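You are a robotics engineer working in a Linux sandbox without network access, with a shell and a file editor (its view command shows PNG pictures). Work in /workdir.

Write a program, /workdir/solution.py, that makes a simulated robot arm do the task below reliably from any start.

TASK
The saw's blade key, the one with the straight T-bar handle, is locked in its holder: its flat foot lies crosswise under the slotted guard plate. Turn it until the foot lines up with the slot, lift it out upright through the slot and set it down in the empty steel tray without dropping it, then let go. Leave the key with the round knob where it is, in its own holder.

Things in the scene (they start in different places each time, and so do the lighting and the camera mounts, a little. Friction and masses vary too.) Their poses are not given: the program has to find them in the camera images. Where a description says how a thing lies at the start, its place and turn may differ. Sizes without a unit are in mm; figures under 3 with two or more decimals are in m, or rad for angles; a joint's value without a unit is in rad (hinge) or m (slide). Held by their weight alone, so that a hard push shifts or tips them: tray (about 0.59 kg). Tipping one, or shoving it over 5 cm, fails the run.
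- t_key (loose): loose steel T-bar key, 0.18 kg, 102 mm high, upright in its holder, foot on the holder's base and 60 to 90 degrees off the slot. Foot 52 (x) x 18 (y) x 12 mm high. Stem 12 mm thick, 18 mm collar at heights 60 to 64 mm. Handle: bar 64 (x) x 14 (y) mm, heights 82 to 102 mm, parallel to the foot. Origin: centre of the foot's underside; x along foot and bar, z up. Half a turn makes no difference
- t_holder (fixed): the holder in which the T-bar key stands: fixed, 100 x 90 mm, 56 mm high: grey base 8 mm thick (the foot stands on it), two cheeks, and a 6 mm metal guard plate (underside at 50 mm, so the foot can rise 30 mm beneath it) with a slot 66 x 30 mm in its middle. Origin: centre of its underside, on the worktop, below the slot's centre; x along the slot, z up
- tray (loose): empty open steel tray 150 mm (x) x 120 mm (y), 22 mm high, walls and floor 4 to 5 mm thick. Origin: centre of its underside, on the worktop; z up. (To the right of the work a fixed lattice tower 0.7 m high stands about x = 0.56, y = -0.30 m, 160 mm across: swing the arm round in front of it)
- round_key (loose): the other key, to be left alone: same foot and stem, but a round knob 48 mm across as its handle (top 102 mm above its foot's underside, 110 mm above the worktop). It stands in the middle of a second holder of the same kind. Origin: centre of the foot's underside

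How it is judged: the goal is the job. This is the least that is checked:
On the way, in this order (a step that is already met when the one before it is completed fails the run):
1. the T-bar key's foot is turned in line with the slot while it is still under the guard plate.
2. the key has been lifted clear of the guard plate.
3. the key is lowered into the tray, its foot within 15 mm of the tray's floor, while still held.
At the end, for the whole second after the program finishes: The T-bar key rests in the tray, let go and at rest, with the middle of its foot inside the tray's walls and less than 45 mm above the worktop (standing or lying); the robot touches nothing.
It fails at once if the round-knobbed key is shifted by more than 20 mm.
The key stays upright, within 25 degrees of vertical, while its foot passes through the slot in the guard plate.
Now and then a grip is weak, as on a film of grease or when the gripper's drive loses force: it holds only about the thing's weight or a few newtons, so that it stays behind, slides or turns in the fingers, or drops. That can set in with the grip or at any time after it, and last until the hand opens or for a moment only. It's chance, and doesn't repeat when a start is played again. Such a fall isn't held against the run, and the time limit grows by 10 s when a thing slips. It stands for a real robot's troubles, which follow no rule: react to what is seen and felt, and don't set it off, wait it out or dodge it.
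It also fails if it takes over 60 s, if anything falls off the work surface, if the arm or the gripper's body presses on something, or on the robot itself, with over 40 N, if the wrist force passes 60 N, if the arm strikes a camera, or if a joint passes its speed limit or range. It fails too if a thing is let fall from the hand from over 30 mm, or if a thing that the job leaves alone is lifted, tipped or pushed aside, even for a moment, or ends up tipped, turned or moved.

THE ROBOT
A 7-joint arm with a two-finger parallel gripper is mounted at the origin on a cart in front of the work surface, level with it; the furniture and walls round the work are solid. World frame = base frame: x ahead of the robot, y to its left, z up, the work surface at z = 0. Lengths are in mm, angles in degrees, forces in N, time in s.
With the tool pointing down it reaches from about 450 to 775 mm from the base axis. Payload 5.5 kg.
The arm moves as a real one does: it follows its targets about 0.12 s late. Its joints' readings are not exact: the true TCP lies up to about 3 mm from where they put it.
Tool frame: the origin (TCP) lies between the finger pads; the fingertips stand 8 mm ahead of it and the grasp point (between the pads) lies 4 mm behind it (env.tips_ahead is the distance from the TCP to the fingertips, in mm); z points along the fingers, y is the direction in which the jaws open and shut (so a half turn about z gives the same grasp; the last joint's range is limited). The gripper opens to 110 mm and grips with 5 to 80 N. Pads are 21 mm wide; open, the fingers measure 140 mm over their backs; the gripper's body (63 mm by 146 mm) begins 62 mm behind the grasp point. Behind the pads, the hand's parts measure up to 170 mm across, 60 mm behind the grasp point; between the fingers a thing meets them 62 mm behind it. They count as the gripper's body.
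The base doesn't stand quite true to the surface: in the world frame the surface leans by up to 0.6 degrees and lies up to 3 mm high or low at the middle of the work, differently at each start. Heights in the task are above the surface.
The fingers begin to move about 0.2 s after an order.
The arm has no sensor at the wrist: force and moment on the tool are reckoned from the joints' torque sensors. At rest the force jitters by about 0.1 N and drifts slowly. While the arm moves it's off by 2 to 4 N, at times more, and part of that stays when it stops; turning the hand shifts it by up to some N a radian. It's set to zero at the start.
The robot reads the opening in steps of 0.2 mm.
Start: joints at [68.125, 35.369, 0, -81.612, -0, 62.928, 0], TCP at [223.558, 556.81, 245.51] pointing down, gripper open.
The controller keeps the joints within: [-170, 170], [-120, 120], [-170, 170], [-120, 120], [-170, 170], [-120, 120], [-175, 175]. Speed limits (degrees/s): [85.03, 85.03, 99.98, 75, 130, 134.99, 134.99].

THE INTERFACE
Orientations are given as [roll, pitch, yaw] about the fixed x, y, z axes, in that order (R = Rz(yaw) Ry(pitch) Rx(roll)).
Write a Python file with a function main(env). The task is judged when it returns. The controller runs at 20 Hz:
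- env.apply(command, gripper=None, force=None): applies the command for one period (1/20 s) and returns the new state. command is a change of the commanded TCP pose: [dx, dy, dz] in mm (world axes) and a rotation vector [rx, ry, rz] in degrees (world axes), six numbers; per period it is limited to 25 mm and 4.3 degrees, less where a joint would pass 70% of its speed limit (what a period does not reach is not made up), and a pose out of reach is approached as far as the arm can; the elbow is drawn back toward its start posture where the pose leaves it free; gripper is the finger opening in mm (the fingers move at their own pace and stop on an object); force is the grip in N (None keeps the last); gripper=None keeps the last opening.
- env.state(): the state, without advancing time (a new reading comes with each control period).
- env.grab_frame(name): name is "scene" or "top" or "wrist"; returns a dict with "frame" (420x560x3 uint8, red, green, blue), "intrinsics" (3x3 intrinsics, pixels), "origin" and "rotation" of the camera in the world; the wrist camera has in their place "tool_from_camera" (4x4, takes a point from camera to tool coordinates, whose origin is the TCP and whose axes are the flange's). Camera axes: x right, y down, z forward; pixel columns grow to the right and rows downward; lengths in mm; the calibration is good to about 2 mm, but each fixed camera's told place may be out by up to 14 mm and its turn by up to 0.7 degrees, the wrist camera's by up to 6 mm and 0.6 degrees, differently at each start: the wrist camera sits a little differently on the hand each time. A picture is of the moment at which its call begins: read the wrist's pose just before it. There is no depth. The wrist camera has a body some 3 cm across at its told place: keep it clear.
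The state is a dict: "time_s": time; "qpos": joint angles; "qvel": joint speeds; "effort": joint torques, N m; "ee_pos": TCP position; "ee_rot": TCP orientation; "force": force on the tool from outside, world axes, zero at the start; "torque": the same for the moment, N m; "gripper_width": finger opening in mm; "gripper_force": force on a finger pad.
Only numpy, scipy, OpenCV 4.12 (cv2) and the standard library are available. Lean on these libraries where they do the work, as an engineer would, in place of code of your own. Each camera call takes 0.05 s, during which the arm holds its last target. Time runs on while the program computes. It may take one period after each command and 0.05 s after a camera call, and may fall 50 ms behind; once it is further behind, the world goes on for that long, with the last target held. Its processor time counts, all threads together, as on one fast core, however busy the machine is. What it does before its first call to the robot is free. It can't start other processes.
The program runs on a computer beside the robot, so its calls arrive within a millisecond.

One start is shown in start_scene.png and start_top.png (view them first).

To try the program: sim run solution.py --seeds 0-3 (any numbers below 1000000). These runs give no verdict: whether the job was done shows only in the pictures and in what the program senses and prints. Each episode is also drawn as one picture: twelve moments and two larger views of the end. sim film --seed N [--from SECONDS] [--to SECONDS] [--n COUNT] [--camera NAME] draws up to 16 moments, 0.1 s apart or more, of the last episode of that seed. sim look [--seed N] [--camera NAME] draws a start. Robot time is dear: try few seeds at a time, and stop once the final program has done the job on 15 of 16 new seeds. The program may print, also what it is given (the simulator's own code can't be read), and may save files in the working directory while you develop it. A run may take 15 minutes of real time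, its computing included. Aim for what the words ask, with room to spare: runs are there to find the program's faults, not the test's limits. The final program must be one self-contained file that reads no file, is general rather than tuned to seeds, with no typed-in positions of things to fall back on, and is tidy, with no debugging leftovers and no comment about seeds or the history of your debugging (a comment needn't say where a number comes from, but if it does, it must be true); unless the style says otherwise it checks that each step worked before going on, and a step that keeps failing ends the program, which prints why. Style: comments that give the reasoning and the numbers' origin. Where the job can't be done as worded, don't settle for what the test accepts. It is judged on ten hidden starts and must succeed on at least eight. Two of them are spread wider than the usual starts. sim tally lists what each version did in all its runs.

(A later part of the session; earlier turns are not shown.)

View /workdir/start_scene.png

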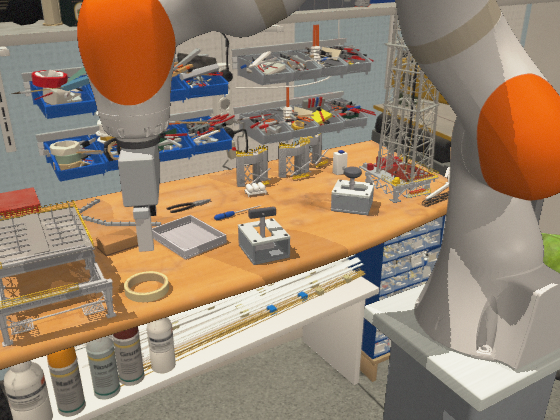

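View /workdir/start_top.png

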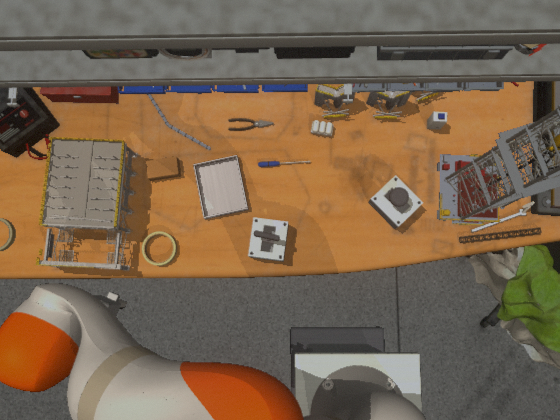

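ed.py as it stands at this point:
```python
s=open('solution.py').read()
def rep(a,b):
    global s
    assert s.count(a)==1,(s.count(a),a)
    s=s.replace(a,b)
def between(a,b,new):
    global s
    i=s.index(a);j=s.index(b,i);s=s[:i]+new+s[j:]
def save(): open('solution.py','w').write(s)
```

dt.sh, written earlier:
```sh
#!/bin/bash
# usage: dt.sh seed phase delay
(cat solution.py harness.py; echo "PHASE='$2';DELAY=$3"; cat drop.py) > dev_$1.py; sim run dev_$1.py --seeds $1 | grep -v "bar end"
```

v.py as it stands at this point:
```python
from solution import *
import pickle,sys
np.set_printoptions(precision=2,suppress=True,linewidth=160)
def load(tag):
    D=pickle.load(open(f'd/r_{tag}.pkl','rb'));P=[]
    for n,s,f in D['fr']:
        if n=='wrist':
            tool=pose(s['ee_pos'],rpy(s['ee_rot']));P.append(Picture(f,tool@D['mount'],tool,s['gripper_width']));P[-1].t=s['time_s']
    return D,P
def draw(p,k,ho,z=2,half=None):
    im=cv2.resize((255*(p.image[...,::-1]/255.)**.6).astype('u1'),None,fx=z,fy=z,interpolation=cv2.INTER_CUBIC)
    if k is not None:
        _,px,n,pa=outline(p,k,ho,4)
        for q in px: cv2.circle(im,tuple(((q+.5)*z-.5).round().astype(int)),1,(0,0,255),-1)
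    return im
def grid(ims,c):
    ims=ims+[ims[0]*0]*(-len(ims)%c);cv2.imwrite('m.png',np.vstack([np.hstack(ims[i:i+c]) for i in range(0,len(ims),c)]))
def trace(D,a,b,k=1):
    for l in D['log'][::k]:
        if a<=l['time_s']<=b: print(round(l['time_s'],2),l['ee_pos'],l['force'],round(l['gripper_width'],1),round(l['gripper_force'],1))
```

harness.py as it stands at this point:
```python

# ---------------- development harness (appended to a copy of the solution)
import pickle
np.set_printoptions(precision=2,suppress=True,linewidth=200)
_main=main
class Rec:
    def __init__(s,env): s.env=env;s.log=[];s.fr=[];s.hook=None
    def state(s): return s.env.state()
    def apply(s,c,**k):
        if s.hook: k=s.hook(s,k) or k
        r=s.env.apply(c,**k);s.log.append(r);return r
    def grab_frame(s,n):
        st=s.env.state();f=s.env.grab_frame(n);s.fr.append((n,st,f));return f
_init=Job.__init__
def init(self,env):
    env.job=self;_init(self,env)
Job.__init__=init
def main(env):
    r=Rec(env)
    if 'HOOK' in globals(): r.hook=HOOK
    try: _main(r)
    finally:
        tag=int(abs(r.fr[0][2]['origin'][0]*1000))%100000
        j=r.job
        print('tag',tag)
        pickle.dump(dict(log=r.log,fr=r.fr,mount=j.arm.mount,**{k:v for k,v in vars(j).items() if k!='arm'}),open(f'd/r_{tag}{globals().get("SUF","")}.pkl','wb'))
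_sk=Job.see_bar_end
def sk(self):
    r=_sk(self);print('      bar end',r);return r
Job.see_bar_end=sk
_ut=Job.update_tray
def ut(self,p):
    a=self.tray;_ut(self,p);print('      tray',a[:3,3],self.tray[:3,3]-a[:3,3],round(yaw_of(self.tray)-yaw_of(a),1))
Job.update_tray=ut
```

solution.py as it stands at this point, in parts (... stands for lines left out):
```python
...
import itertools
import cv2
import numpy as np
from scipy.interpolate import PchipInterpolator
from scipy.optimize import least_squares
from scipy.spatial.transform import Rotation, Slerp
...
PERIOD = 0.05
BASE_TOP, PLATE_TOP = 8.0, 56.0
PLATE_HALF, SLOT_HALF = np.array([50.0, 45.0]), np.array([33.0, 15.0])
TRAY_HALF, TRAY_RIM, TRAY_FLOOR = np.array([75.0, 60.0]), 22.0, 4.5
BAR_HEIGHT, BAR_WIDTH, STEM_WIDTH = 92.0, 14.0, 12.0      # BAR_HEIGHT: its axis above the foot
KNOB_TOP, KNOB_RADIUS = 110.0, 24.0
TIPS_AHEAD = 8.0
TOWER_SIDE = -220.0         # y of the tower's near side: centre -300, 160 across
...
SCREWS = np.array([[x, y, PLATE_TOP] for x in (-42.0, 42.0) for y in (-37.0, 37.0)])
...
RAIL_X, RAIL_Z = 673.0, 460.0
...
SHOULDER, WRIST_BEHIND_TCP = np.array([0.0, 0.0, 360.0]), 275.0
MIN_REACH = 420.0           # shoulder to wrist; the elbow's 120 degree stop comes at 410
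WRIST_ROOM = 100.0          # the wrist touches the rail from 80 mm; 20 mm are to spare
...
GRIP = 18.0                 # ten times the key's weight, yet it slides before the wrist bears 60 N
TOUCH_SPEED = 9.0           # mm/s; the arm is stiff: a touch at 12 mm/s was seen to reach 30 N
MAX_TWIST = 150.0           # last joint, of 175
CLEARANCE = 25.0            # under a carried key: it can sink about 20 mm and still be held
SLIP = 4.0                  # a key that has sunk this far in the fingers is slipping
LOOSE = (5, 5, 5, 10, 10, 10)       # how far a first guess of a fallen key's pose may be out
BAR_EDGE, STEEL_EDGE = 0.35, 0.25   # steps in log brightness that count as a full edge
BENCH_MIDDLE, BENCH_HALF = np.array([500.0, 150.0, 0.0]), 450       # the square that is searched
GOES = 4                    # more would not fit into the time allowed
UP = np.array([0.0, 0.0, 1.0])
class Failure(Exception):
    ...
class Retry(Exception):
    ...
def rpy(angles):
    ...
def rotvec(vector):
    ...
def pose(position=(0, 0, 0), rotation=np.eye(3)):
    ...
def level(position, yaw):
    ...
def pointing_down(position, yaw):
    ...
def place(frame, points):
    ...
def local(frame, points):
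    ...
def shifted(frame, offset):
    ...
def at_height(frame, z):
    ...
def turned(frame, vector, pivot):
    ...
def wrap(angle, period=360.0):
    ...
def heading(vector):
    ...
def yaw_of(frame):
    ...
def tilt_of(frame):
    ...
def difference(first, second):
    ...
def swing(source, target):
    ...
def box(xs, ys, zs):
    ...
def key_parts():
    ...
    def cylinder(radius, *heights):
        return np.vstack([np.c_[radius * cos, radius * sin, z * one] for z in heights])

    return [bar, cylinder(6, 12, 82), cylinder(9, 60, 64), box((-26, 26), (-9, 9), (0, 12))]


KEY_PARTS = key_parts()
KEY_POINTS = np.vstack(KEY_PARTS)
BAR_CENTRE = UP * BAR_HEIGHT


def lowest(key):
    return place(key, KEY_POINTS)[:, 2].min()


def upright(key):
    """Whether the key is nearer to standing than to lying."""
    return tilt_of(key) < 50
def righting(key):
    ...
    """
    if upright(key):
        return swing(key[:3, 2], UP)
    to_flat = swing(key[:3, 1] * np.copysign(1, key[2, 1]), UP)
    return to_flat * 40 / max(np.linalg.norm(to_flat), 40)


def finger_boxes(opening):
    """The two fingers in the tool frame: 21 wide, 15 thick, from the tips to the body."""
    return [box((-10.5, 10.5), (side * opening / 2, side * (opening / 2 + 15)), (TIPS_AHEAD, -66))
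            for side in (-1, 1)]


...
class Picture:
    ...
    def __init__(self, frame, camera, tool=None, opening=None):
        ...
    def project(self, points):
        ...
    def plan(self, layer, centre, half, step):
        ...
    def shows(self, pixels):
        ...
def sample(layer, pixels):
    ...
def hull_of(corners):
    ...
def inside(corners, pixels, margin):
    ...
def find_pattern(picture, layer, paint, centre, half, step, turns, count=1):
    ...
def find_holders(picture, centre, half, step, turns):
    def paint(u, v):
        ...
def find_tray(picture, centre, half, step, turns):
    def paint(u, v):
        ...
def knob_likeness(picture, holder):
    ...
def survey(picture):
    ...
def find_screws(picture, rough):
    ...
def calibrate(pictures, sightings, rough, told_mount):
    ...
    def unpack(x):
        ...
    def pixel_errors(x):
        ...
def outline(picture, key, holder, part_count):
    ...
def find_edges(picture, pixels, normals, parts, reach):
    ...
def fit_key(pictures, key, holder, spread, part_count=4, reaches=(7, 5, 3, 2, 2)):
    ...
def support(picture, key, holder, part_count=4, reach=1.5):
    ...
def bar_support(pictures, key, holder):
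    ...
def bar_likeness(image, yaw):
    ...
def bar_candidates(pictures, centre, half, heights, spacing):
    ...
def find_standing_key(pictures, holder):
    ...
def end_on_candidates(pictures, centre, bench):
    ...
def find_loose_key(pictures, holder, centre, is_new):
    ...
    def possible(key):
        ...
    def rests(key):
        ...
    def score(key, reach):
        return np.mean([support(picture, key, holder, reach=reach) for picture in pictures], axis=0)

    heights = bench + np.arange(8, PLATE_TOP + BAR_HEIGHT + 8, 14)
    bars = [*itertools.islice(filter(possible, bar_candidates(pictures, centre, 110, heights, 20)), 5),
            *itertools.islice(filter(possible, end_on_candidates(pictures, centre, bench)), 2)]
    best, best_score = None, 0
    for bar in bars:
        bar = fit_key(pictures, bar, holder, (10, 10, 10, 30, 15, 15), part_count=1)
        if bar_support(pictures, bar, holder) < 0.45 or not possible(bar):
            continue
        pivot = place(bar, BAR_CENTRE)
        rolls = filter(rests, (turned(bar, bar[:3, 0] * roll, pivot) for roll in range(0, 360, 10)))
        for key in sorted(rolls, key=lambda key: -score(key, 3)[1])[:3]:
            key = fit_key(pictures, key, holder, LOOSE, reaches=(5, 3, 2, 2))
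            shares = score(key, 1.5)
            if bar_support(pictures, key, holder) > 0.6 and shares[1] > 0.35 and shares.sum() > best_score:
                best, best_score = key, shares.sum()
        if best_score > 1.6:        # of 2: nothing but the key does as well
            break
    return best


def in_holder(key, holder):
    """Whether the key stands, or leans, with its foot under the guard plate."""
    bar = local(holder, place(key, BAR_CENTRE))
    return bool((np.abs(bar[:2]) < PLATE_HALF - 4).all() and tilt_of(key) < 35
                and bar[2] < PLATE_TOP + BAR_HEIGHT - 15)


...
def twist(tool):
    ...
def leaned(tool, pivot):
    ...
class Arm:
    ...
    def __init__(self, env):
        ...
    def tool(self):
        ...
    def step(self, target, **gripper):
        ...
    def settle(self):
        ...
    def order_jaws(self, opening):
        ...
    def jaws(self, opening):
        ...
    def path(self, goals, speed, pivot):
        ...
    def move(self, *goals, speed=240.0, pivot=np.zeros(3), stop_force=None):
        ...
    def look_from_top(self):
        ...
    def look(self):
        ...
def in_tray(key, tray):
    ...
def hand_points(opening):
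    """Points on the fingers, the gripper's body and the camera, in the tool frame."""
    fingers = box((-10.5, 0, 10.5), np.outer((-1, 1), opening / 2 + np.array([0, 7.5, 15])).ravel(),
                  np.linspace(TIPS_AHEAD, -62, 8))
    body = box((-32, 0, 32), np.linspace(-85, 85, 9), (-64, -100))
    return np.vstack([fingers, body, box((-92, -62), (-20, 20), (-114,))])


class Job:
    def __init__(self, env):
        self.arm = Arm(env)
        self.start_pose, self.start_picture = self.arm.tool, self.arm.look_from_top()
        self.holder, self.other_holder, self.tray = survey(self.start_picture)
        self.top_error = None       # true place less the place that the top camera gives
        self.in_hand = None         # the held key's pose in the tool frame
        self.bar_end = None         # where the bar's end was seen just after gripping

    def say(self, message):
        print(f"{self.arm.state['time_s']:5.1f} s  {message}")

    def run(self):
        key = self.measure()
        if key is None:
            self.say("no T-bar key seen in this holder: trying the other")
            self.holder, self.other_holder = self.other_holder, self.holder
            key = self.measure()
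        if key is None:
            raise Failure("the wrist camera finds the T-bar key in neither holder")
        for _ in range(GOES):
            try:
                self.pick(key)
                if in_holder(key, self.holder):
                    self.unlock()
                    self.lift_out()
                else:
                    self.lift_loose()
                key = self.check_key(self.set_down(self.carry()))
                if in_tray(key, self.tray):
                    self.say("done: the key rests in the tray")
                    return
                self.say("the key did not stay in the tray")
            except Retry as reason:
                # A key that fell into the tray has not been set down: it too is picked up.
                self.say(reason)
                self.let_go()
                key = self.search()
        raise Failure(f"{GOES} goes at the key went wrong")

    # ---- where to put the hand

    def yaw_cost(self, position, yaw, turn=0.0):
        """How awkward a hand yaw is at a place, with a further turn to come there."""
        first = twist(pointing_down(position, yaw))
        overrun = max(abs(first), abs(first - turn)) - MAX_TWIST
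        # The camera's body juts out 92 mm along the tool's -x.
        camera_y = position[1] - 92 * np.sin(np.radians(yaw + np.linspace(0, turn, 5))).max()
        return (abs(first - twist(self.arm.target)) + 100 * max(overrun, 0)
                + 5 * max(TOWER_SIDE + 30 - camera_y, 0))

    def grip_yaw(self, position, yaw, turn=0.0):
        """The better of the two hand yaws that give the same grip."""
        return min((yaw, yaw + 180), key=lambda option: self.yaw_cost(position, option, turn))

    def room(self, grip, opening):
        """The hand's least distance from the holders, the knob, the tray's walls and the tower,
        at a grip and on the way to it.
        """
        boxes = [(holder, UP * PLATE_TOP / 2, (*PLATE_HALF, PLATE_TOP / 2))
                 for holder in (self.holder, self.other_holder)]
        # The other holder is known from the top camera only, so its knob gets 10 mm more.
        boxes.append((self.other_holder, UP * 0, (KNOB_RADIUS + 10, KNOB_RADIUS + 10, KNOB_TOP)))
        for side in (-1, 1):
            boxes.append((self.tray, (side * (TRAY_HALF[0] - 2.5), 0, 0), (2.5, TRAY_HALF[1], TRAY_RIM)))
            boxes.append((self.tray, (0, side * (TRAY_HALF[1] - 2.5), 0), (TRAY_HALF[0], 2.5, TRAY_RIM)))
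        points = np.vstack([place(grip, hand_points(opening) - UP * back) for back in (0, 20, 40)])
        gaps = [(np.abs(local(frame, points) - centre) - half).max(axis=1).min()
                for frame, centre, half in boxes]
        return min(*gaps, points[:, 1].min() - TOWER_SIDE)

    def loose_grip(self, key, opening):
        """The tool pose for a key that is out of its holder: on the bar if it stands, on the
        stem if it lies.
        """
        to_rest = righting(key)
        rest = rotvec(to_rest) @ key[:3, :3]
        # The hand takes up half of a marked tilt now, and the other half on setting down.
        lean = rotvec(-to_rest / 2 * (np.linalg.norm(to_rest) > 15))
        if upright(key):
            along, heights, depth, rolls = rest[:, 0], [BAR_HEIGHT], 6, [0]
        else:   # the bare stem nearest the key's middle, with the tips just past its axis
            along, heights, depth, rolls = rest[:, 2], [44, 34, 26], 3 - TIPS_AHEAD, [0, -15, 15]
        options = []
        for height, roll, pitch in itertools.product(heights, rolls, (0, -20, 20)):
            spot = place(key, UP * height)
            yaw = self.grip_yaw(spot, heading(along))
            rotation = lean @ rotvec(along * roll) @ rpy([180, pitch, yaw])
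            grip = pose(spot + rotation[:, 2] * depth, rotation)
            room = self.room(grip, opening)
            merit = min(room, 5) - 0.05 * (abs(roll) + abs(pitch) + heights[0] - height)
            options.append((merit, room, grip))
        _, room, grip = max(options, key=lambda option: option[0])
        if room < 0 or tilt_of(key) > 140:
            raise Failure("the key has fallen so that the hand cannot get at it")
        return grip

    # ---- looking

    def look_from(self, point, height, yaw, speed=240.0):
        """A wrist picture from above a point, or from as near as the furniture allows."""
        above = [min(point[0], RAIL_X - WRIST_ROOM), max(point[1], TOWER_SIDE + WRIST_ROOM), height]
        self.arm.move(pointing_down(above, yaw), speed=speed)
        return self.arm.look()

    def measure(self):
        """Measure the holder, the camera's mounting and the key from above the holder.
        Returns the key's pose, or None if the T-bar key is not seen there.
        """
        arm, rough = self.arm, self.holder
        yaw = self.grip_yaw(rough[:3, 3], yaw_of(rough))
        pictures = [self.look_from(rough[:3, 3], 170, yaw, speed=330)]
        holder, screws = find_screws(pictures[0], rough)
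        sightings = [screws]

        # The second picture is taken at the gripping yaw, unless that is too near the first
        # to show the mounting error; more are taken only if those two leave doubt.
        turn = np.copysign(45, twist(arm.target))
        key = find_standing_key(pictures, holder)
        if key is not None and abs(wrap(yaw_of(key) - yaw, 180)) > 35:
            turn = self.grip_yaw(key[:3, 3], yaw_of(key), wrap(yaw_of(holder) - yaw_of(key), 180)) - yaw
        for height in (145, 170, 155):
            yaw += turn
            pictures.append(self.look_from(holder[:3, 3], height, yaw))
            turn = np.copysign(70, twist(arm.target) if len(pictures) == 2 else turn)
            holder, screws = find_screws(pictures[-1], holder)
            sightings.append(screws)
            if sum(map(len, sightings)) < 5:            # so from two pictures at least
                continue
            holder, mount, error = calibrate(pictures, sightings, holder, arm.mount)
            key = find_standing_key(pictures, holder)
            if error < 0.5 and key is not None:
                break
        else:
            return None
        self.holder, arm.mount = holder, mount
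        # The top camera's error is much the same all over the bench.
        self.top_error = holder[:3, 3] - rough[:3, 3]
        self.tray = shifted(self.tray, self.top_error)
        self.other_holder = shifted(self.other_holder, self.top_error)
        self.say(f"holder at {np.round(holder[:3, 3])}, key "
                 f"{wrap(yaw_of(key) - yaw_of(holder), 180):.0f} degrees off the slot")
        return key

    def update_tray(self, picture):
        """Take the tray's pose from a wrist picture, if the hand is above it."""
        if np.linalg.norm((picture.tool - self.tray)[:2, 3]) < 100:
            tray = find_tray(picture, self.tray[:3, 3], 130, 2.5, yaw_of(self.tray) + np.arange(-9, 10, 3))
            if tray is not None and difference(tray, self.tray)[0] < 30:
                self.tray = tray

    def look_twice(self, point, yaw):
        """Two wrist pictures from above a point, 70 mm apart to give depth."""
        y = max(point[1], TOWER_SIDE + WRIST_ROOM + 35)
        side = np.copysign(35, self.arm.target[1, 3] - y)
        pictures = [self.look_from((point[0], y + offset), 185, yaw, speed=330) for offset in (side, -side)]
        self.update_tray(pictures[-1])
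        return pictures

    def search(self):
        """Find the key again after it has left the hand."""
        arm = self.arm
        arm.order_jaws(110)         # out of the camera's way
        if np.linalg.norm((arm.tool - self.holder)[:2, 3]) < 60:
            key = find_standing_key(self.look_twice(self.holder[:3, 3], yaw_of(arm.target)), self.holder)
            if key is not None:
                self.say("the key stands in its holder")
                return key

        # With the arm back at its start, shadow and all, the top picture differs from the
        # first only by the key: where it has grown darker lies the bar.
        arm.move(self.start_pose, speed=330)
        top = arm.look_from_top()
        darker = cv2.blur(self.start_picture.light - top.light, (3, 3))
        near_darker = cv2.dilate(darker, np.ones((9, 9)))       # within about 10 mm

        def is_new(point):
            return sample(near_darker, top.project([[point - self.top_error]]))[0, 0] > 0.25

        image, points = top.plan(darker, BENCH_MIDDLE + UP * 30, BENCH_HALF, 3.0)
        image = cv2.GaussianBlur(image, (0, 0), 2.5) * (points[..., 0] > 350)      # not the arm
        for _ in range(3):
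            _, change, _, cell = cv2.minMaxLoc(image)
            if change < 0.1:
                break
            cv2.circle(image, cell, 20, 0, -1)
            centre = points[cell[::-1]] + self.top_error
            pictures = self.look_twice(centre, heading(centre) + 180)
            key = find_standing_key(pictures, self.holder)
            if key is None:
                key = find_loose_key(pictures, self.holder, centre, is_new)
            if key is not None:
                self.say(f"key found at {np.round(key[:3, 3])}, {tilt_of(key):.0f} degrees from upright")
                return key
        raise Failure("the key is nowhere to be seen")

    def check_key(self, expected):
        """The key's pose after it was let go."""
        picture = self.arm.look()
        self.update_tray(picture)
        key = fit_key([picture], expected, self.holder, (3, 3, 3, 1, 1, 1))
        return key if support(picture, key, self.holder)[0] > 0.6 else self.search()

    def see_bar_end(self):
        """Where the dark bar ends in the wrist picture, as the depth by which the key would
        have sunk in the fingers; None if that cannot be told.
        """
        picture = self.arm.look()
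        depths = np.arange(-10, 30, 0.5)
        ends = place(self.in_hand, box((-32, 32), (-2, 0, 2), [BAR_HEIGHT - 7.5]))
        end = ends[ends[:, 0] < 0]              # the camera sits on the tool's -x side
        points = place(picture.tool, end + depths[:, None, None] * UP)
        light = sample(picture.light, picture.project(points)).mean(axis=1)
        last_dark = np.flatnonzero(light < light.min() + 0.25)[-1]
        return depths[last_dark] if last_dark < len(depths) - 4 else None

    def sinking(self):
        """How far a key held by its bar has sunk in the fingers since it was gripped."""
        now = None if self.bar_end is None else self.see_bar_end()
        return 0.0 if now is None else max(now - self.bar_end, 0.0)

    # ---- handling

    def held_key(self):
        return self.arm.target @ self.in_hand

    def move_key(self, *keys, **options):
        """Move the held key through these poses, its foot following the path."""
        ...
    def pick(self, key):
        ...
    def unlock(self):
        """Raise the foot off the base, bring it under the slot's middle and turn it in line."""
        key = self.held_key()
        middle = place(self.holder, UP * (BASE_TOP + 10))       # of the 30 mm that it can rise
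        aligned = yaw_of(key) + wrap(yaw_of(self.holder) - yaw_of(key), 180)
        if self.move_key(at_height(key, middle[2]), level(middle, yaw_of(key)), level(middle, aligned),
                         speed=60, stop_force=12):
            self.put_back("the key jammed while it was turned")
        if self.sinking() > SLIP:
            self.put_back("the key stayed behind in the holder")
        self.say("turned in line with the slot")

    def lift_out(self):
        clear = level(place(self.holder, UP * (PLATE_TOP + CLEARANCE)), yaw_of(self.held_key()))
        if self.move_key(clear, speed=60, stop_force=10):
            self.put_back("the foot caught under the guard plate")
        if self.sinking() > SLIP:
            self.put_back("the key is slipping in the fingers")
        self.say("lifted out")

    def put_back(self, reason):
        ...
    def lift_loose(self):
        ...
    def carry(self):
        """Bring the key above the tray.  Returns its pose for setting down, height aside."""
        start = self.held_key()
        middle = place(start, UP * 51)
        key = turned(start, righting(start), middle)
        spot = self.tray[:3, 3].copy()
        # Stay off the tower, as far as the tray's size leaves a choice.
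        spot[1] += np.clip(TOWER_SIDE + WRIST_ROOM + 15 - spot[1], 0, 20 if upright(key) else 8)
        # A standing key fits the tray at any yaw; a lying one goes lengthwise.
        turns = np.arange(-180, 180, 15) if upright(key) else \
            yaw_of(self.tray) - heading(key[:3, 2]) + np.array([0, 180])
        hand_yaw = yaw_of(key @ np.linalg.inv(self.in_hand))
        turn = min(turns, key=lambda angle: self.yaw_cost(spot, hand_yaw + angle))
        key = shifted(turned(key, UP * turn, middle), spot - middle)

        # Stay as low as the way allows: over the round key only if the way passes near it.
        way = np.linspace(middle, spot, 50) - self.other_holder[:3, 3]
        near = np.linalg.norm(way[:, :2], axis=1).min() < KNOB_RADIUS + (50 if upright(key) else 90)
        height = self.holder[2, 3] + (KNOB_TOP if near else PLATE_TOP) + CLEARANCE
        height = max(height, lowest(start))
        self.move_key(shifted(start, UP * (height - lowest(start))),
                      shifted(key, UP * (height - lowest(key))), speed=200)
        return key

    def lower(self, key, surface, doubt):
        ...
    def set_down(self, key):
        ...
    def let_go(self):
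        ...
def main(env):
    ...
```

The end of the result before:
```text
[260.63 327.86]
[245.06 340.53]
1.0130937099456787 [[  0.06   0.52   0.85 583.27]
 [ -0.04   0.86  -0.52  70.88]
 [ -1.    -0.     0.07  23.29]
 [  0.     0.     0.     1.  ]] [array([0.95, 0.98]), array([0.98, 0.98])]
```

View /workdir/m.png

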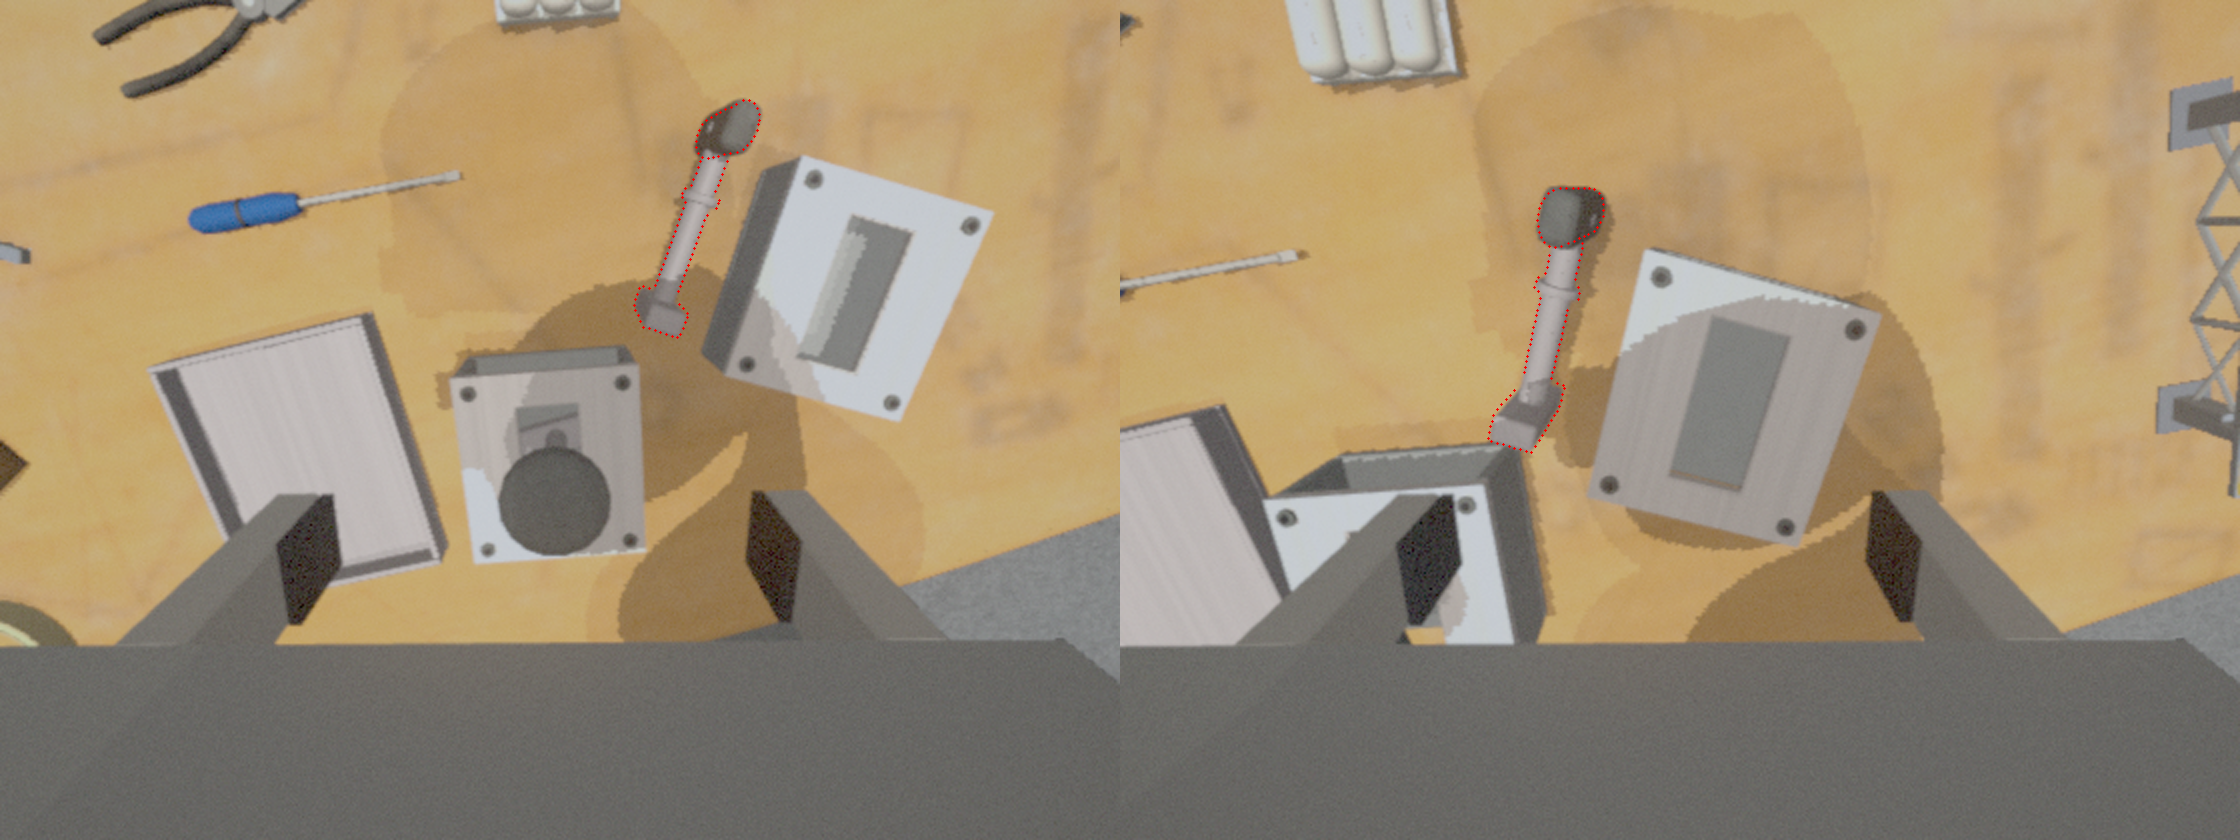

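```bash
cd /workdir; python3 - <<'E'
from ed import *
rep("bar_support(pictures, key, holder) > 0.6 and shares[1] > 0.35 and shares.sum() > best_score","bar_support(pictures, key, holder) > 0.6 and shares[1] > 0.4 and shares.sum() > best_score")
save()
E
cat >> harness.py <<'E'
_fl=find_loose_key
def find_loose_key(P,h,c,n):
    k=_fl(P,h,c,n);print('      loose at',c,None if k is None else [support(p,k,h) for p in P]);return k
E
./dt.sh 4 carry 20 > o1 & ./dt.sh 3 carry 16 >o2 & ./dt.sh 5 set_down 4 >o3 & wait; cat o1 o2 o3
```

```text
seed 4: ran (35.82 s, 1.17 s of it while the program computed)
  peaks (forces smoothed over 0.04 s; joint_speed as a share of its limit): {'wrist_N': 23.73, 'joint_speed': 0.58}
  printed:
      4.6 s  holder at [577. -17.   0.], key 40 degrees off the slot
      7.2 s  gripped, 13.8 mm wide
      9.3 s  turned in line with the slot
     10.9 s  lifted out
     12.4 s  the key slid out of the fingers
          tray [553.27 278.95   0.08] [0. 0. 0.] 0.0
          loose at [661.27  44.95  30.08] [array([1.  , 0.99]), array([1.  , 0.99])]
     19.4 s  key found at [577.  66.   9.], 92 degrees from upright
     25.0 s  gripped, 11.4 mm wide
     31.9 s  touched down -2.1 mm from where expected
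          tray [553.27 278.95   0.08] [-5.  0. -0.] 0.0
     34.4 s  done: the key rests in the tray
    tag 35928
seed 4 drawn, picture: /workdir/pics/film_18_4.png
1 run
seed 3: ran (36.9 s, 1.15 s of it while the program computed)
  peaks (forces smoothed over 0.04 s; joint_speed as a share of its limit): {'wrist_N': 25.74, 'joint_speed': 0.54}
  printed:
      4.3 s  holder at [520. 209.   1.], key 77 degrees off the slot
      6.8 s  gripped, 14.0 mm wide
      9.4 s  turned in line with the slot
     10.9 s  lifted out
     12.2 s  the key slid out of the fingers
          tray [540.17 -38.64   1.16] [ 0.  -2.5  0. ] 0.0
          loose at [473.17  47.36  31.16] [array([0.99, 1.  ]), array([1., 1.])]
     19.2 s  key found at [502. 135.   8.], 91 degrees from upright
     26.2 s  gripped, 11.4 mm wide
     32.8 s  touched down -3.2 mm from where expected
          tray [540.17 -41.14   1.16] [2.5 0.  0. ] 0.0
     35.4 s  done: the key rests in the tray
    tag 18387
seed 3 drawn, picture: /workdir/pics/film_16_3.png
1 run
seed 5: ran (47.25 s, 2.7 s of it while the program computed)
  peaks (forces smoothed over 0.04 s; joint_speed as a share of its limit): {'wrist_N': 17.49, 'joint_speed': 0.69}
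  printed:
      3.6 s  holder at [507. 286.  -0.], key -36 degrees off the slot
      6.2 s  gripped, 14.0 mm wide
     10.4 s  the key stayed behind in the holder
          tray [443.35  85.83  -0.14] [0. 0. 0.] 0.0
     13.4 s  the key stands in its holder
     16.1 s  gripped, 14.0 mm wide
     17.1 s  turned in line with the slot
     18.7 s  lifted out
     21.2 s  the key slid out of the fingers
          tray [443.35  85.83  -0.14] [ 2.5 -5.  -0. ] -3.0
          loose at [440.35  93.83  29.86] [array([0.96, 0.64]), array([0.97, 0.4 ])]
     27.8 s  key found at [417.  41.  17.], 33 degrees from upright
     32.6 s  gripped, 18.4 mm wide
     37.9 s  touched down -1.1 mm from where expected
          tray [445.85  80.83  -0.14] [-2.5  0.   0. ] 0.0
          tray [443.35  80.83  -0.14] [2.5 0.  0. ] 0.0
          loose at [446.35 102.83  29.86] [array([0.99, 0.67]), array([1.  , 0.42])]
     45.1 s  key found at [449.  87.   3.], 4 degrees from upright
     45.1 s  done: the key rests in the tray
    tag 5315
seed 5 drawn, picture: /workdir/pics/film_17_5.png
1 run
```

```bash
cd /workdir; python3 - <<'E'
from v import *
D,P=load('5315_set_down4');print([round(p.t,1) for p in P])
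ims=[draw(p,None,D['holder'],1)[60:360,130:430] for p in P]
for t in('35928_carry20','18387_carry16'): ims+=[draw(p,None,D['holder'],1)[60:360,130:430] for p in load(t)[1][-2:]]
grid(ims,5)
trace(D,6,10.5,3);trace(D,32,34,4);trace(D,37,39.5,3)
E
```

View /workdir/m.png

```text
Traceback (most recent call last):
  File "<stdin>", line 2, in <module>
  File "/workdir/v.py", line 5, in load
    D=pickle.load(open(f'd/r_{tag}.pkl','rb'));P=[]
ModuleNotFoundError: No module named 'program'
```

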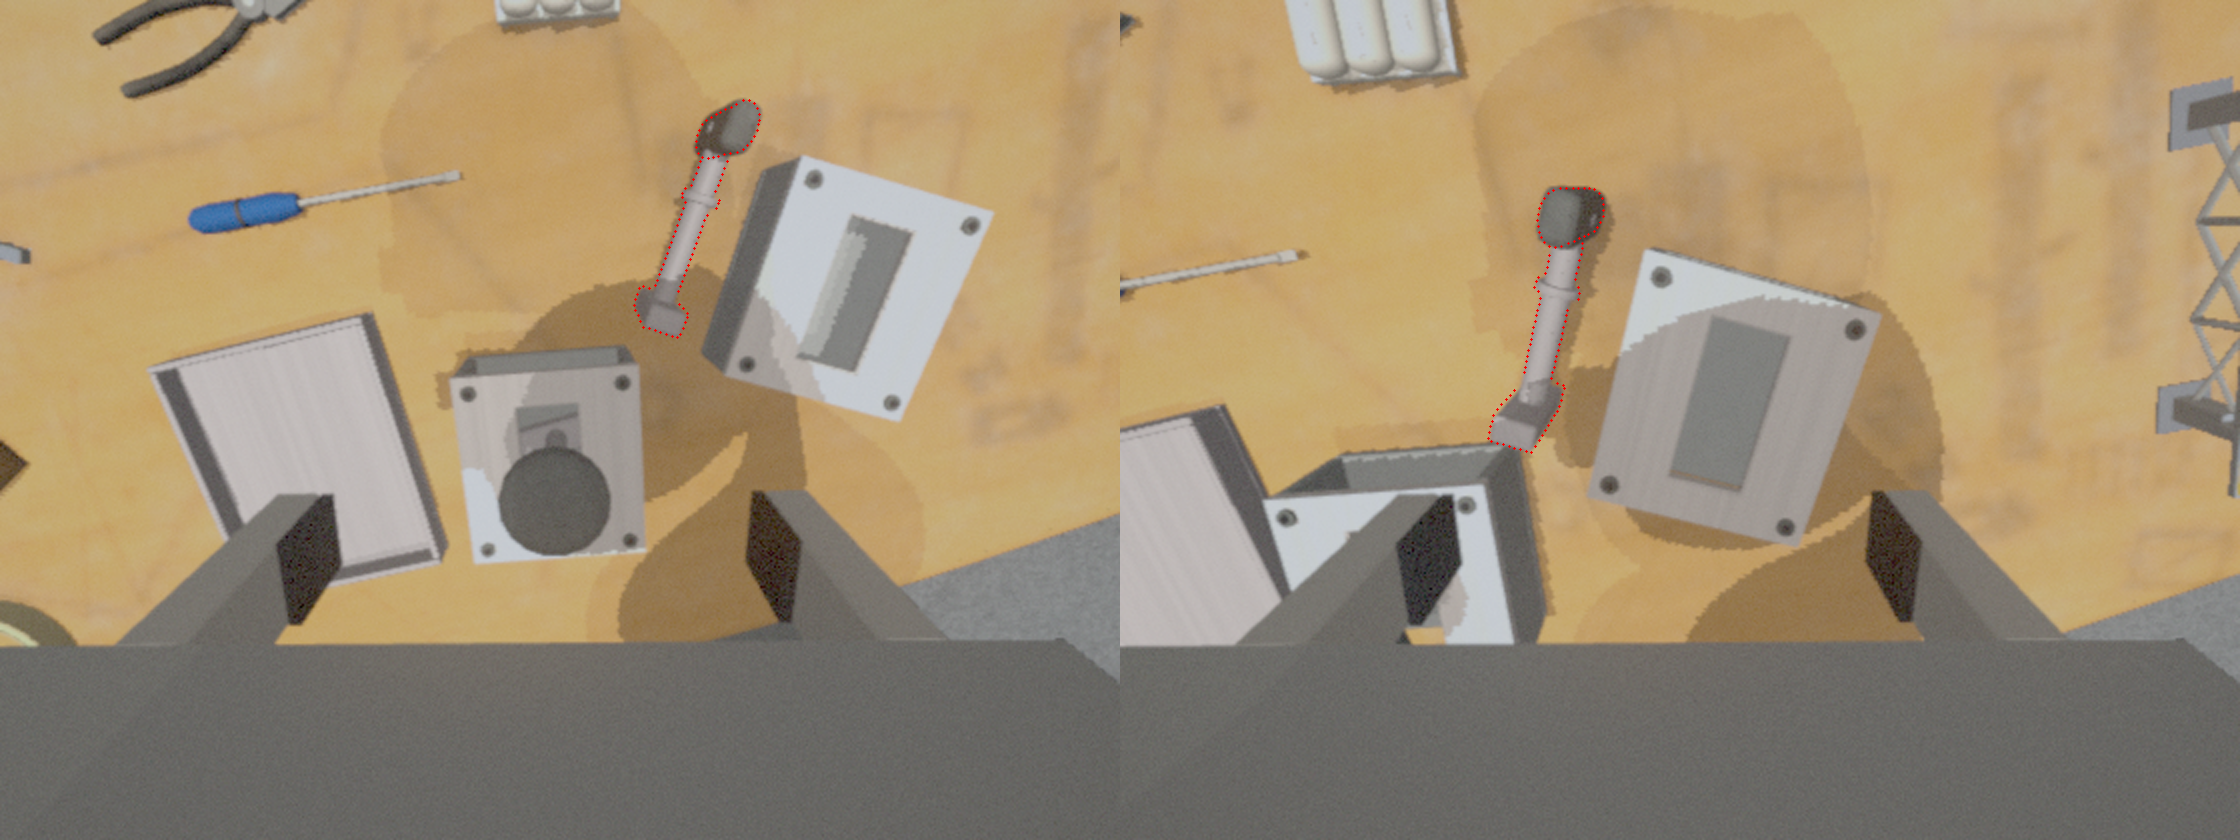

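```bash
cd /workdir; sed -i 's/^import pickle,sys/import pickle,sys,solution\nsys.modules["program"]=solution/' v.py; sed -i "s/if k!='arm'}/if k not in('arm','start_picture')}/" harness.py; python3 - <<'E'
from v import *
D,P=load('5315_set_down4');print([round(p.t,1) for p in P])
ims=[draw(p,None,D['holder'],1)[60:360,130:430] for p in P]
for t in('35928_carry20','18387_carry16'): ims+=[draw(p,None,D['holder'],1)[60:360,130:430] for p in load(t)[1][-2:]]
grid(ims,5)
trace(D,6,10.5,3);trace(D,32,34,4);trace(D,37,39.5,3)
E
```

View /workdir/m.png

```text
[2.6, 3.6, 6.2, 8.2, 8.3, 12.6, 13.4, 16.1, 17.1, 18.7, 20.5, 26.9, 27.8, 32.6, 34.8, 40.0, 44.3, 45.1]
6.08 [509.78 282.96  93.99] [ 5.48 -5.61 -0.1 ] 18.1 0.0
6.23 [509.82 282.99  94.02] [ 5.17 -5.6   0.38] 14.0 18.0
6.43 [509.74 282.96  94.54] [ 4.87 -4.24 -1.54] 14.0 7.2
6.58 [509.73 282.95  99.98] [ 4.44 -5.01 -0.53] 14.0 7.2
6.73 [508.95 284.   103.57] [ 5.61 -6.05 -0.69] 14.0 7.2
6.88 [507.48 285.63 103.84] [ 4.61 -4.58 -0.92] 14.0 7.2
7.03 [507.32 285.78 103.84] [ 4.42 -4.86 -0.6 ] 14.0 7.2
7.18 [507.31 285.76 103.83] [ 4.04 -3.75  0.24] 14.0 7.2
7.33 [507.35 285.72 103.85] [ 3.91 -2.37 -0.25] 14.0 7.2
7.48 [507.37 285.73 103.86] [ 4.5  -2.16 -0.82] 14.0 7.2
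7.63 [507.35 285.77 103.86] [ 4.53 -2.1  -1.22] 14.0 7.2
7.78 [507.34 285.78 103.86] [ 4.37 -2.27 -1.5 ] 14.0 7.2
7.93 [507.35 285.78 103.88] [ 3.74 -2.24 -1.37] 14.0 7.2
8.08 [507.34 285.78 103.88] [ 4.41 -1.91 -0.81] 14.0 7.2
8.23 [507.35 285.78 103.88] [ 4.06 -1.62 -0.83] 14.0 7.2
8.48 [507.37 285.8  103.85] [ 4.07 -1.66  0.84] 14.0 7.2
8.63 [507.38 285.8  103.23] [ 4.29 -1.66  0.96] 14.0 7.2
8.78 [507.38 285.8  102.01] [ 3.7  -1.95  1.44] 14.0 7.2
8.93 [507.37 285.8  100.7 ] [ 3.63 -2.53  1.39] 14.0 7.2
9.08 [507.38 285.8   99.39] [ 4.16 -1.77  1.6 ] 14.0 7.2
9.23 [507.38 285.8   98.08] [ 4.51 -1.85  2.24] 14.0 7.2
9.38 [507.37 285.8   96.77] [ 4.16 -2.    3.05] 14.0 7.2
9.53 [507.37 285.8   95.46] [ 4.21 -2.71  2.7 ] 14.0 7.2
9.68 [507.37 285.8   94.14] [ 4.63 -2.21  2.44] 14.0 7.2
9.83 [507.38 285.79  92.83] [ 4.61 -1.7   2.48] 14.0 7.2
9.98 [507.37 285.79  91.51] [ 4.91 -2.19  1.51] 14.0 7.2
10.13 [507.36 285.79  90.38] [ 5.39 -2.    0.91] 14.0 7.2
10.28 [507.36 285.78  89.96] [ 5.41 -2.4   0.84] 14.0 7.2
10.43 [507.37 285.79  89.93] [ 5.48 -2.24  0.78] 14.0 7.2
32.12 [442.52  82.69  88.21] [ 5.33 -1.76 -0.08] 44.0 0.0
32.32 [442.53  82.68  88.18] [ 5.2  -1.97 -0.02] 44.0 0.0
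32.52 [442.66  82.77  88.27] [ 5.38 -0.76  5.03] 18.4 16.2
32.77 [442.65  82.77  88.58] [ 5.5  -1.64  2.03] 17.9 16.5
32.97 [442.48  82.69  94.3 ] [ 5.32 -1.07 -3.1 ] 16.2 17.9
33.17 [442.52  82.69 104.07] [ 7.29 -2.36 -2.32] 16.2 17.9
33.37 [442.57  82.71 111.84] [ 5.37 -1.3  -2.78] 16.2 17.9
33.57 [442.53  82.7  113.11] [ 5.21 -1.51 -3.99] 16.2 17.9
33.77 [442.33  82.66 118.67] [ 6.4  -2.34 -5.38] 16.2 17.9
33.97 [442.72  82.76 154.42] [ 5.66 -0.5   1.35] 16.2 17.9
37.02 [445.84  80.81  95.02] [ 4.47 -3.38 -1.88] 16.2 17.9
37.17 [445.84  80.81  93.68] [ 4.32 -2.81 -2.04] 16.2 17.9
37.32 [445.84  80.81  92.35] [ 3.71 -3.17 -1.47] 16.2 17.9
37.47 [445.83  80.83  91.01] [ 3.76 -3.66 -1.12] 16.2 17.9
37.62 [445.84  80.82  89.69] [ 3.75 -4.01  2.72] 16.2 18.0
37.77 [445.99  81.01  89.16] [ 2.53 -1.65 14.31] 16.2 18.0
37.92 [446.    80.95  89.37] [ 4.62 -2.83  4.16] 16.0 18.0
38.07 [445.99  80.95  89.38] [ 5.07 -2.65  3.78] 16.0 18.0
38.22 [445.89  80.88  89.3 ] [ 4.76 -3.12  0.44] 32.9 0.0
38.37 [445.88  80.88  89.3 ] [ 4.68 -3.23  0.1 ] 33.9 0.1
38.52 [445.82  80.85  90.6 ] [ 4.79 -2.89 -1.57] 33.9 0.1
38.67 [445.93  80.77 104.17] [ 3.09 -2.96 -1.43] 33.9 0.1
38.82 [446.36  80.67 124.82] [ 4.17 -4.1  -0.52] 33.9 0.0
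38.97 [446.43  80.65 139.01] [ 3.95 -1.67  0.69] 33.9 0.0
39.12 [446.38  80.62 144.18] [ 4.93 -3.29  0.91] 33.9 0.0
39.27 [446.31  80.59 144.79] [ 4.69 -3.37  0.11] 33.9 0.0
39.42 [446.3   80.6  144.83] [ 4.65 -3.45 -0.03] 33.9 0.0
```

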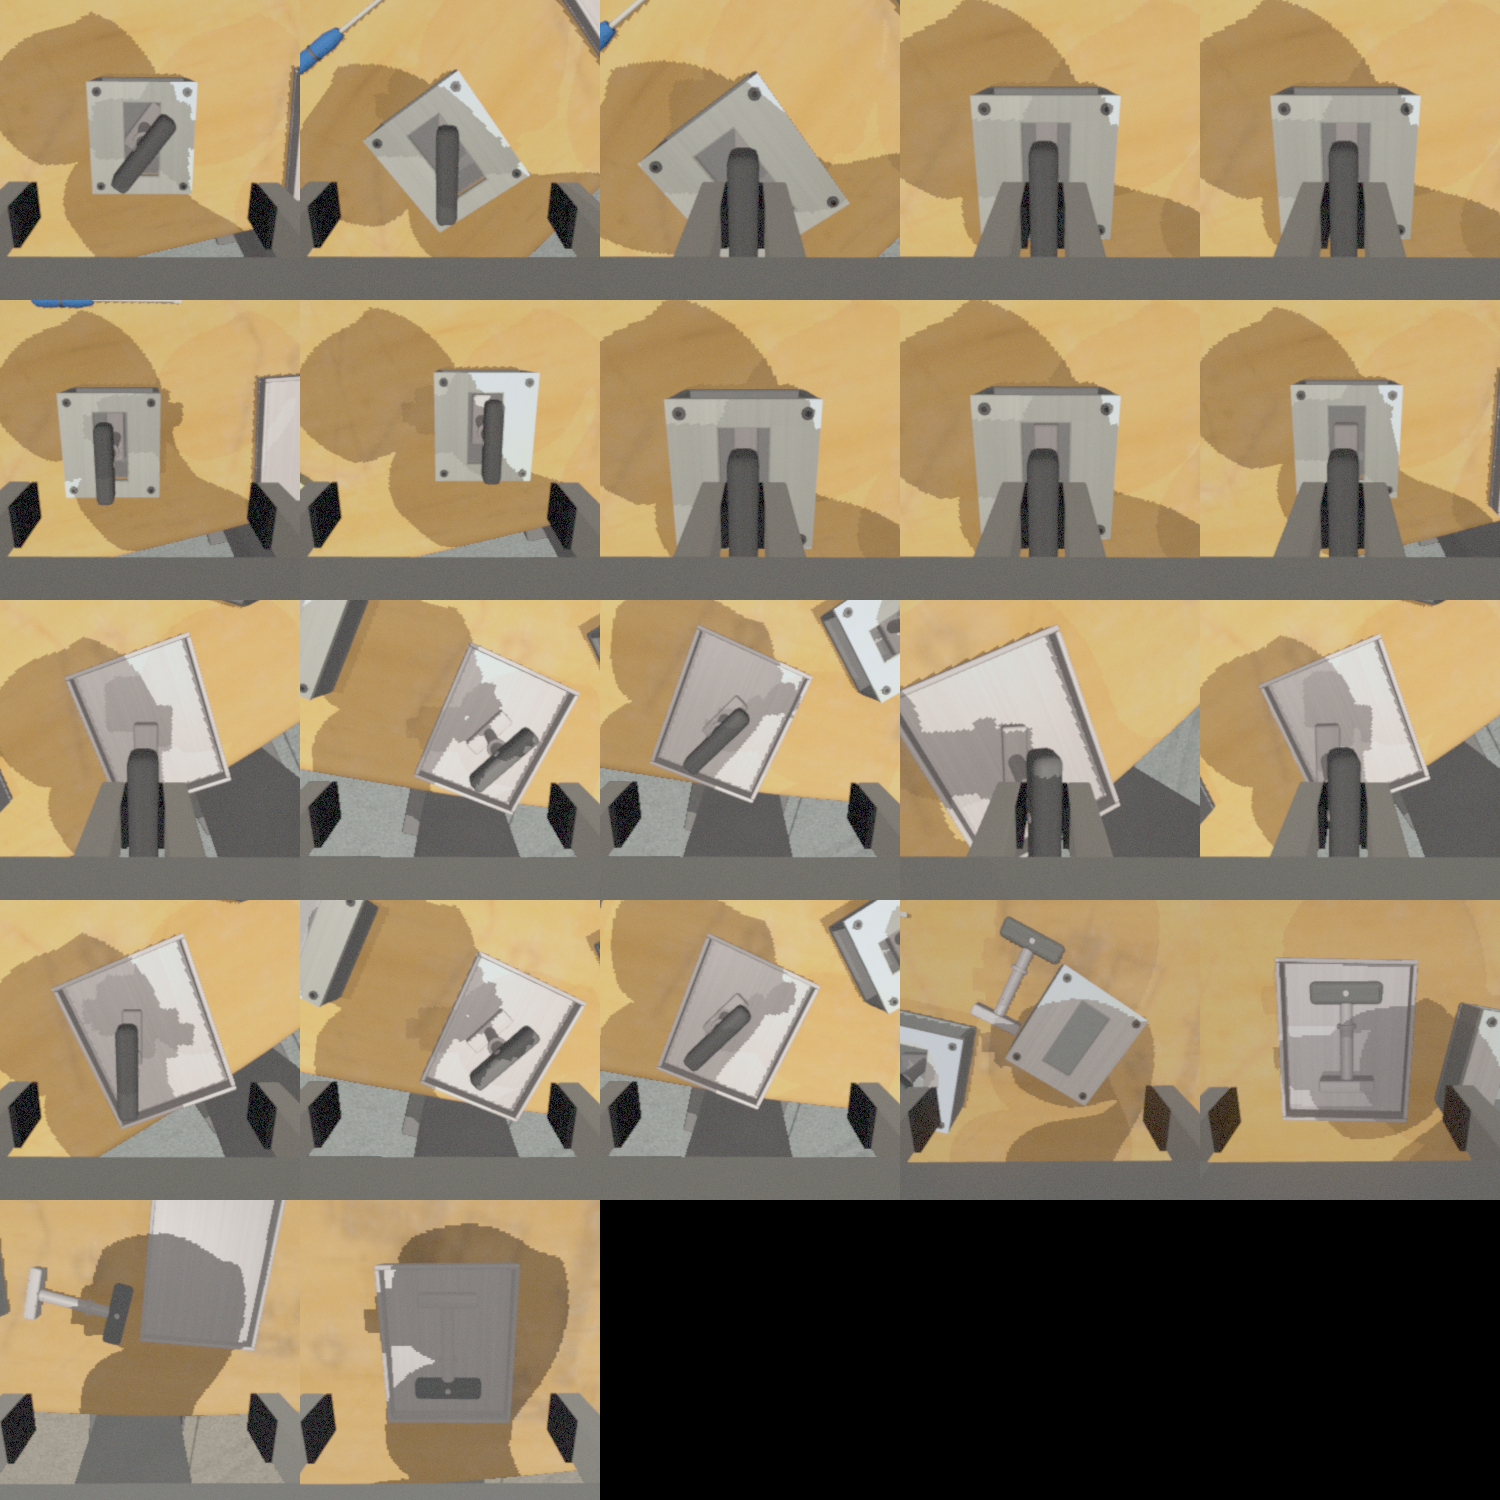

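```bash
cd /workdir; python3 - <<'E'
from ed import *
rep('''def finger_boxes''','''def gaps(points, solids):
    """About how far each point is outside the nearest solid, a box (frame, centre, half sizes)."""
    return np.min([(np.abs(local(frame, points) - centre) - half).max(axis=1)
                   for frame, centre, half in solids], axis=0)


def can_rest(key, solids):
    """Whether the key touches the solids on all sides of its centre of mass, and cuts through none."""
    stem = gaps(place(key, STEM_AXIS), solids) - STEM_WIDTH / 2
    gap = np.r_[gaps(place(key, KEY_POINTS), solids), stem]
    if stem.min() < -5 or abs(gap.min()) > 9:       # heights are known to about 5 mm
        return False
    contacts = place(key, np.vstack([KEY_POINTS, STEM_AXIS]))[gap < max(gap.min(), 0) + 4]
    footing = cv2.convexHull(contacts[:, :2].astype(np.float32))
    return cv2.pointPolygonTest(footing, place(key, KEY_MIDDLE)[:2].tolist(), True) > -5


def finger_boxes''')
rep('''BAR_CENTRE = UP * BAR_HEIGHT
''','''BAR_CENTRE = UP * BAR_HEIGHT
KEY_MIDDLE = UP * 56                # centre of mass, from the parts' volumes
STEM_AXIS = np.outer(np.arange(14, 82, 3), UP)
''')
rep("place(start, UP * 51)","place(start, UP * 51)       # of its length")
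between('def find_loose_key','def in_holder','''def find_loose_key(pictures, holder, solids, centre, is_new):
    """The T-bar key in any attitude with its bar near the centre, or None.

    is_new(point) says whether something dark has turned up there since the start.  The bar
    is fitted first, which leaves the key's roll about the bar.  The steel parts' edges are
    faint in the steel tray, so it also counts whether the key could rest at that roll.
    """
    bench = holder[2, 3]

    def possible(key):
        """At a new dark spot, and not inside the holder, whose slot and cheeks are dark too."""
        bar = place(key, BAR_CENTRE)
        return is_new(bar) and (np.abs(local(holder, bar)) > (*(PLATE_HALF + 4), PLATE_TOP)).any()

    def merit(key, reach):
        shares = np.mean([support(picture, key, holder, reach=reach) for picture in pictures], axis=0)
        return shares.sum() + 0.4 * can_rest(key, solids)

    heights = bench + np.arange(8, PLATE_TOP + BAR_HEIGHT + 8, 14)
    bars = [*itertools.islice(filter(possible, bar_candidates(pictures, centre, 110, heights, 20)), 5),
            *itertools.islice(filter(possible, end_on_candidates(pictures, centre, bench)), 2)]
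    best, best_merit = None, 1.25
    for bar in bars:
        bar = fit_key(pictures, bar, holder, (10, 10, 10, 30, 15, 15), part_count=1)
        if bar_support(pictures, bar, holder) < 0.5 or not possible(bar):
            continue
        rolls = [turned(bar, bar[:3, 0] * roll, place(bar, BAR_CENTRE)) for roll in range(0, 360, 5)]
        rolls = [key for key in rolls if -10 < lowest(key) - bench < PLATE_TOP + 10 and tilt_of(key) < 130]
        for key in sorted(rolls, key=lambda key: -merit(key, 2.5))[:3]:
            key = fit_key(pictures, key, holder, (3, 3, 3, 3, 5, 5), reaches=(3, 2, 2))
            if bar_support(pictures, key, holder) > 0.6 and merit(key, 1.5) > best_merit:
                best, best_merit = key, merit(key, 1.5)
        if best_merit > 1.8:        # of 2.4: good enough to spare the time for the rest
            break
    return best


''')
between('LOOSE = ','BAR_EDGE','')
between('    def room(self','    def loose_grip','''    def solids(self):
        """What stands on the bench, as boxes: the holders, the round key and the tray's walls."""
        boxes = [(holder, UP * 0, (*PLATE_HALF, PLATE_TOP)) for holder in (self.holder, self.other_holder)]
        # The other holder is known from the top camera only, so its knob gets 10 mm more.
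        boxes.append((self.other_holder, UP * 0, (KNOB_RADIUS + 10, KNOB_RADIUS + 10, KNOB_TOP)))
        for side in (-1, 1):
            boxes.append((self.tray, (side * (TRAY_HALF[0] - 2.5), 0, 0), (2.5, TRAY_HALF[1], TRAY_RIM)))
            boxes.append((self.tray, (0, side * (TRAY_HALF[1] - 2.5), 0), (TRAY_HALF[0], 2.5, TRAY_RIM)))
        return boxes

    def floors(self):
        """The tray's floor and the bench, as boxes."""
        return [(self.tray, UP * 0, (*TRAY_HALF, TRAY_FLOOR)),
                (level(self.holder[:3, 3], 0), -UP * 50, (1000, 1000, 50))]

    def room(self, grip, opening):
        """The hand's least distance from the solids and the tower, at a grip and on the way there."""
        points = np.vstack([place(grip, hand_points(opening) - UP * back) for back in (0, 20, 40)])
        return min(gaps(points, self.solids()).min(), points[:, 1].min() - TOWER_SIDE)

''')
rep("find_loose_key(pictures, self.holder, centre, is_new)","find_loose_key(pictures, self.holder, self.solids() + self.floors(), centre, is_new)")
rep("if room < 0 or tilt_of(key) > 140:","if room < 0:")
rep('''        if self.sinking() > SLIP:
            self.put_back("the key stayed behind in the holder")''','''        if self.slipping():
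            self.put_back("the grip is weak: the key is not following the hand")''')
rep('''        if self.sinking() > SLIP:
            self.put_back("the key is slipping in the fingers")''','''        if self.slipping():
            self.put_back("the grip is too weak to carry the key")''')
rep('''    # ---- handling
''','''    def slipping(self):
        """Whether the key is seen to have sunk, or the pads are felt to have lost their force."""
        return self.sinking() > SLIP or self.arm.state["gripper_force"] < 0.6 * GRIP

    # ---- handling
''')
save()
E
sed -i 's/def find_loose_key(P,h,c,n)/def find_loose_key(P,h,s,c,n)/; s/k=_fl(P,h,c,n)/k=_fl(P,h,s,c,n)/; s/for p in P\]);return k/for p in P]+[can_rest(k,s)]);return k/' harness.py
cat > t4.py <<'E'
from v import *
import time
def go(tag,ids,c,tray=None):
    D,P=load(tag);j=Job.__new__(Job);j.holder,j.other_holder,j.tray=D['holder'],D['other_holder'],D['tray']
    pp=[P[i] for i in ids];c=np.array(c,float);t=time.time();S=j.solids()+j.floors()
    k=find_loose_key(pp,j.holder,S,c,lambda p:np.linalg.norm((p-c)[:2])<45)
    print(tag,round(time.time()-t,2),k[:3,3],round(tilt_of(k)),[support(p,k,j.holder) for p in pp],can_rest(k,S),lowest(k)-j.holder[2,3])
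go('5315_set_down4',(11,12),(440,93,30));go('5315_set_down4',(16,17),(446,102,30))
go('35928_carry20',(-3,-2),(661,45,30));go('18387_carry16',(-3,-2),(473,47,30));go('35341_carry22',(5,6),(597,-180,30))
D,P=load('18387_carry16');j=Job.__new__(Job);j.holder,j.other_holder,j.tray=D['holder'],D['other_holder'],D['tray'];print(len(P))
E
python3 t4.py
```

```text
5315_set_down4 0.68 [444.94  84.69   3.25] 1 [array([0.95, 0.68]), array([0.97, 0.64])] True 3.022915536244458
5315_set_down4 0.62 [453.16  93.56   2.31] 1 [array([1.  , 0.66]), array([1.  , 0.67])] True 2.1522587391651626
35928_carry20 0.63 [577.09  65.53   8.03] 92 [array([1.  , 0.99]), array([1.  , 0.99])] True -3.0878733735308943
18387_carry16 0.56 [502.08 134.93   8.31] 91 [array([0.99, 1.  ]), array([1., 1.])] True -3.112702900190892
35341_carry22 0.53 [ 530.79 -129.36   12.21] 78 [array([0.93, 0.68]), array([0.95, 0.66])] True 0.3402243213868985
8
```

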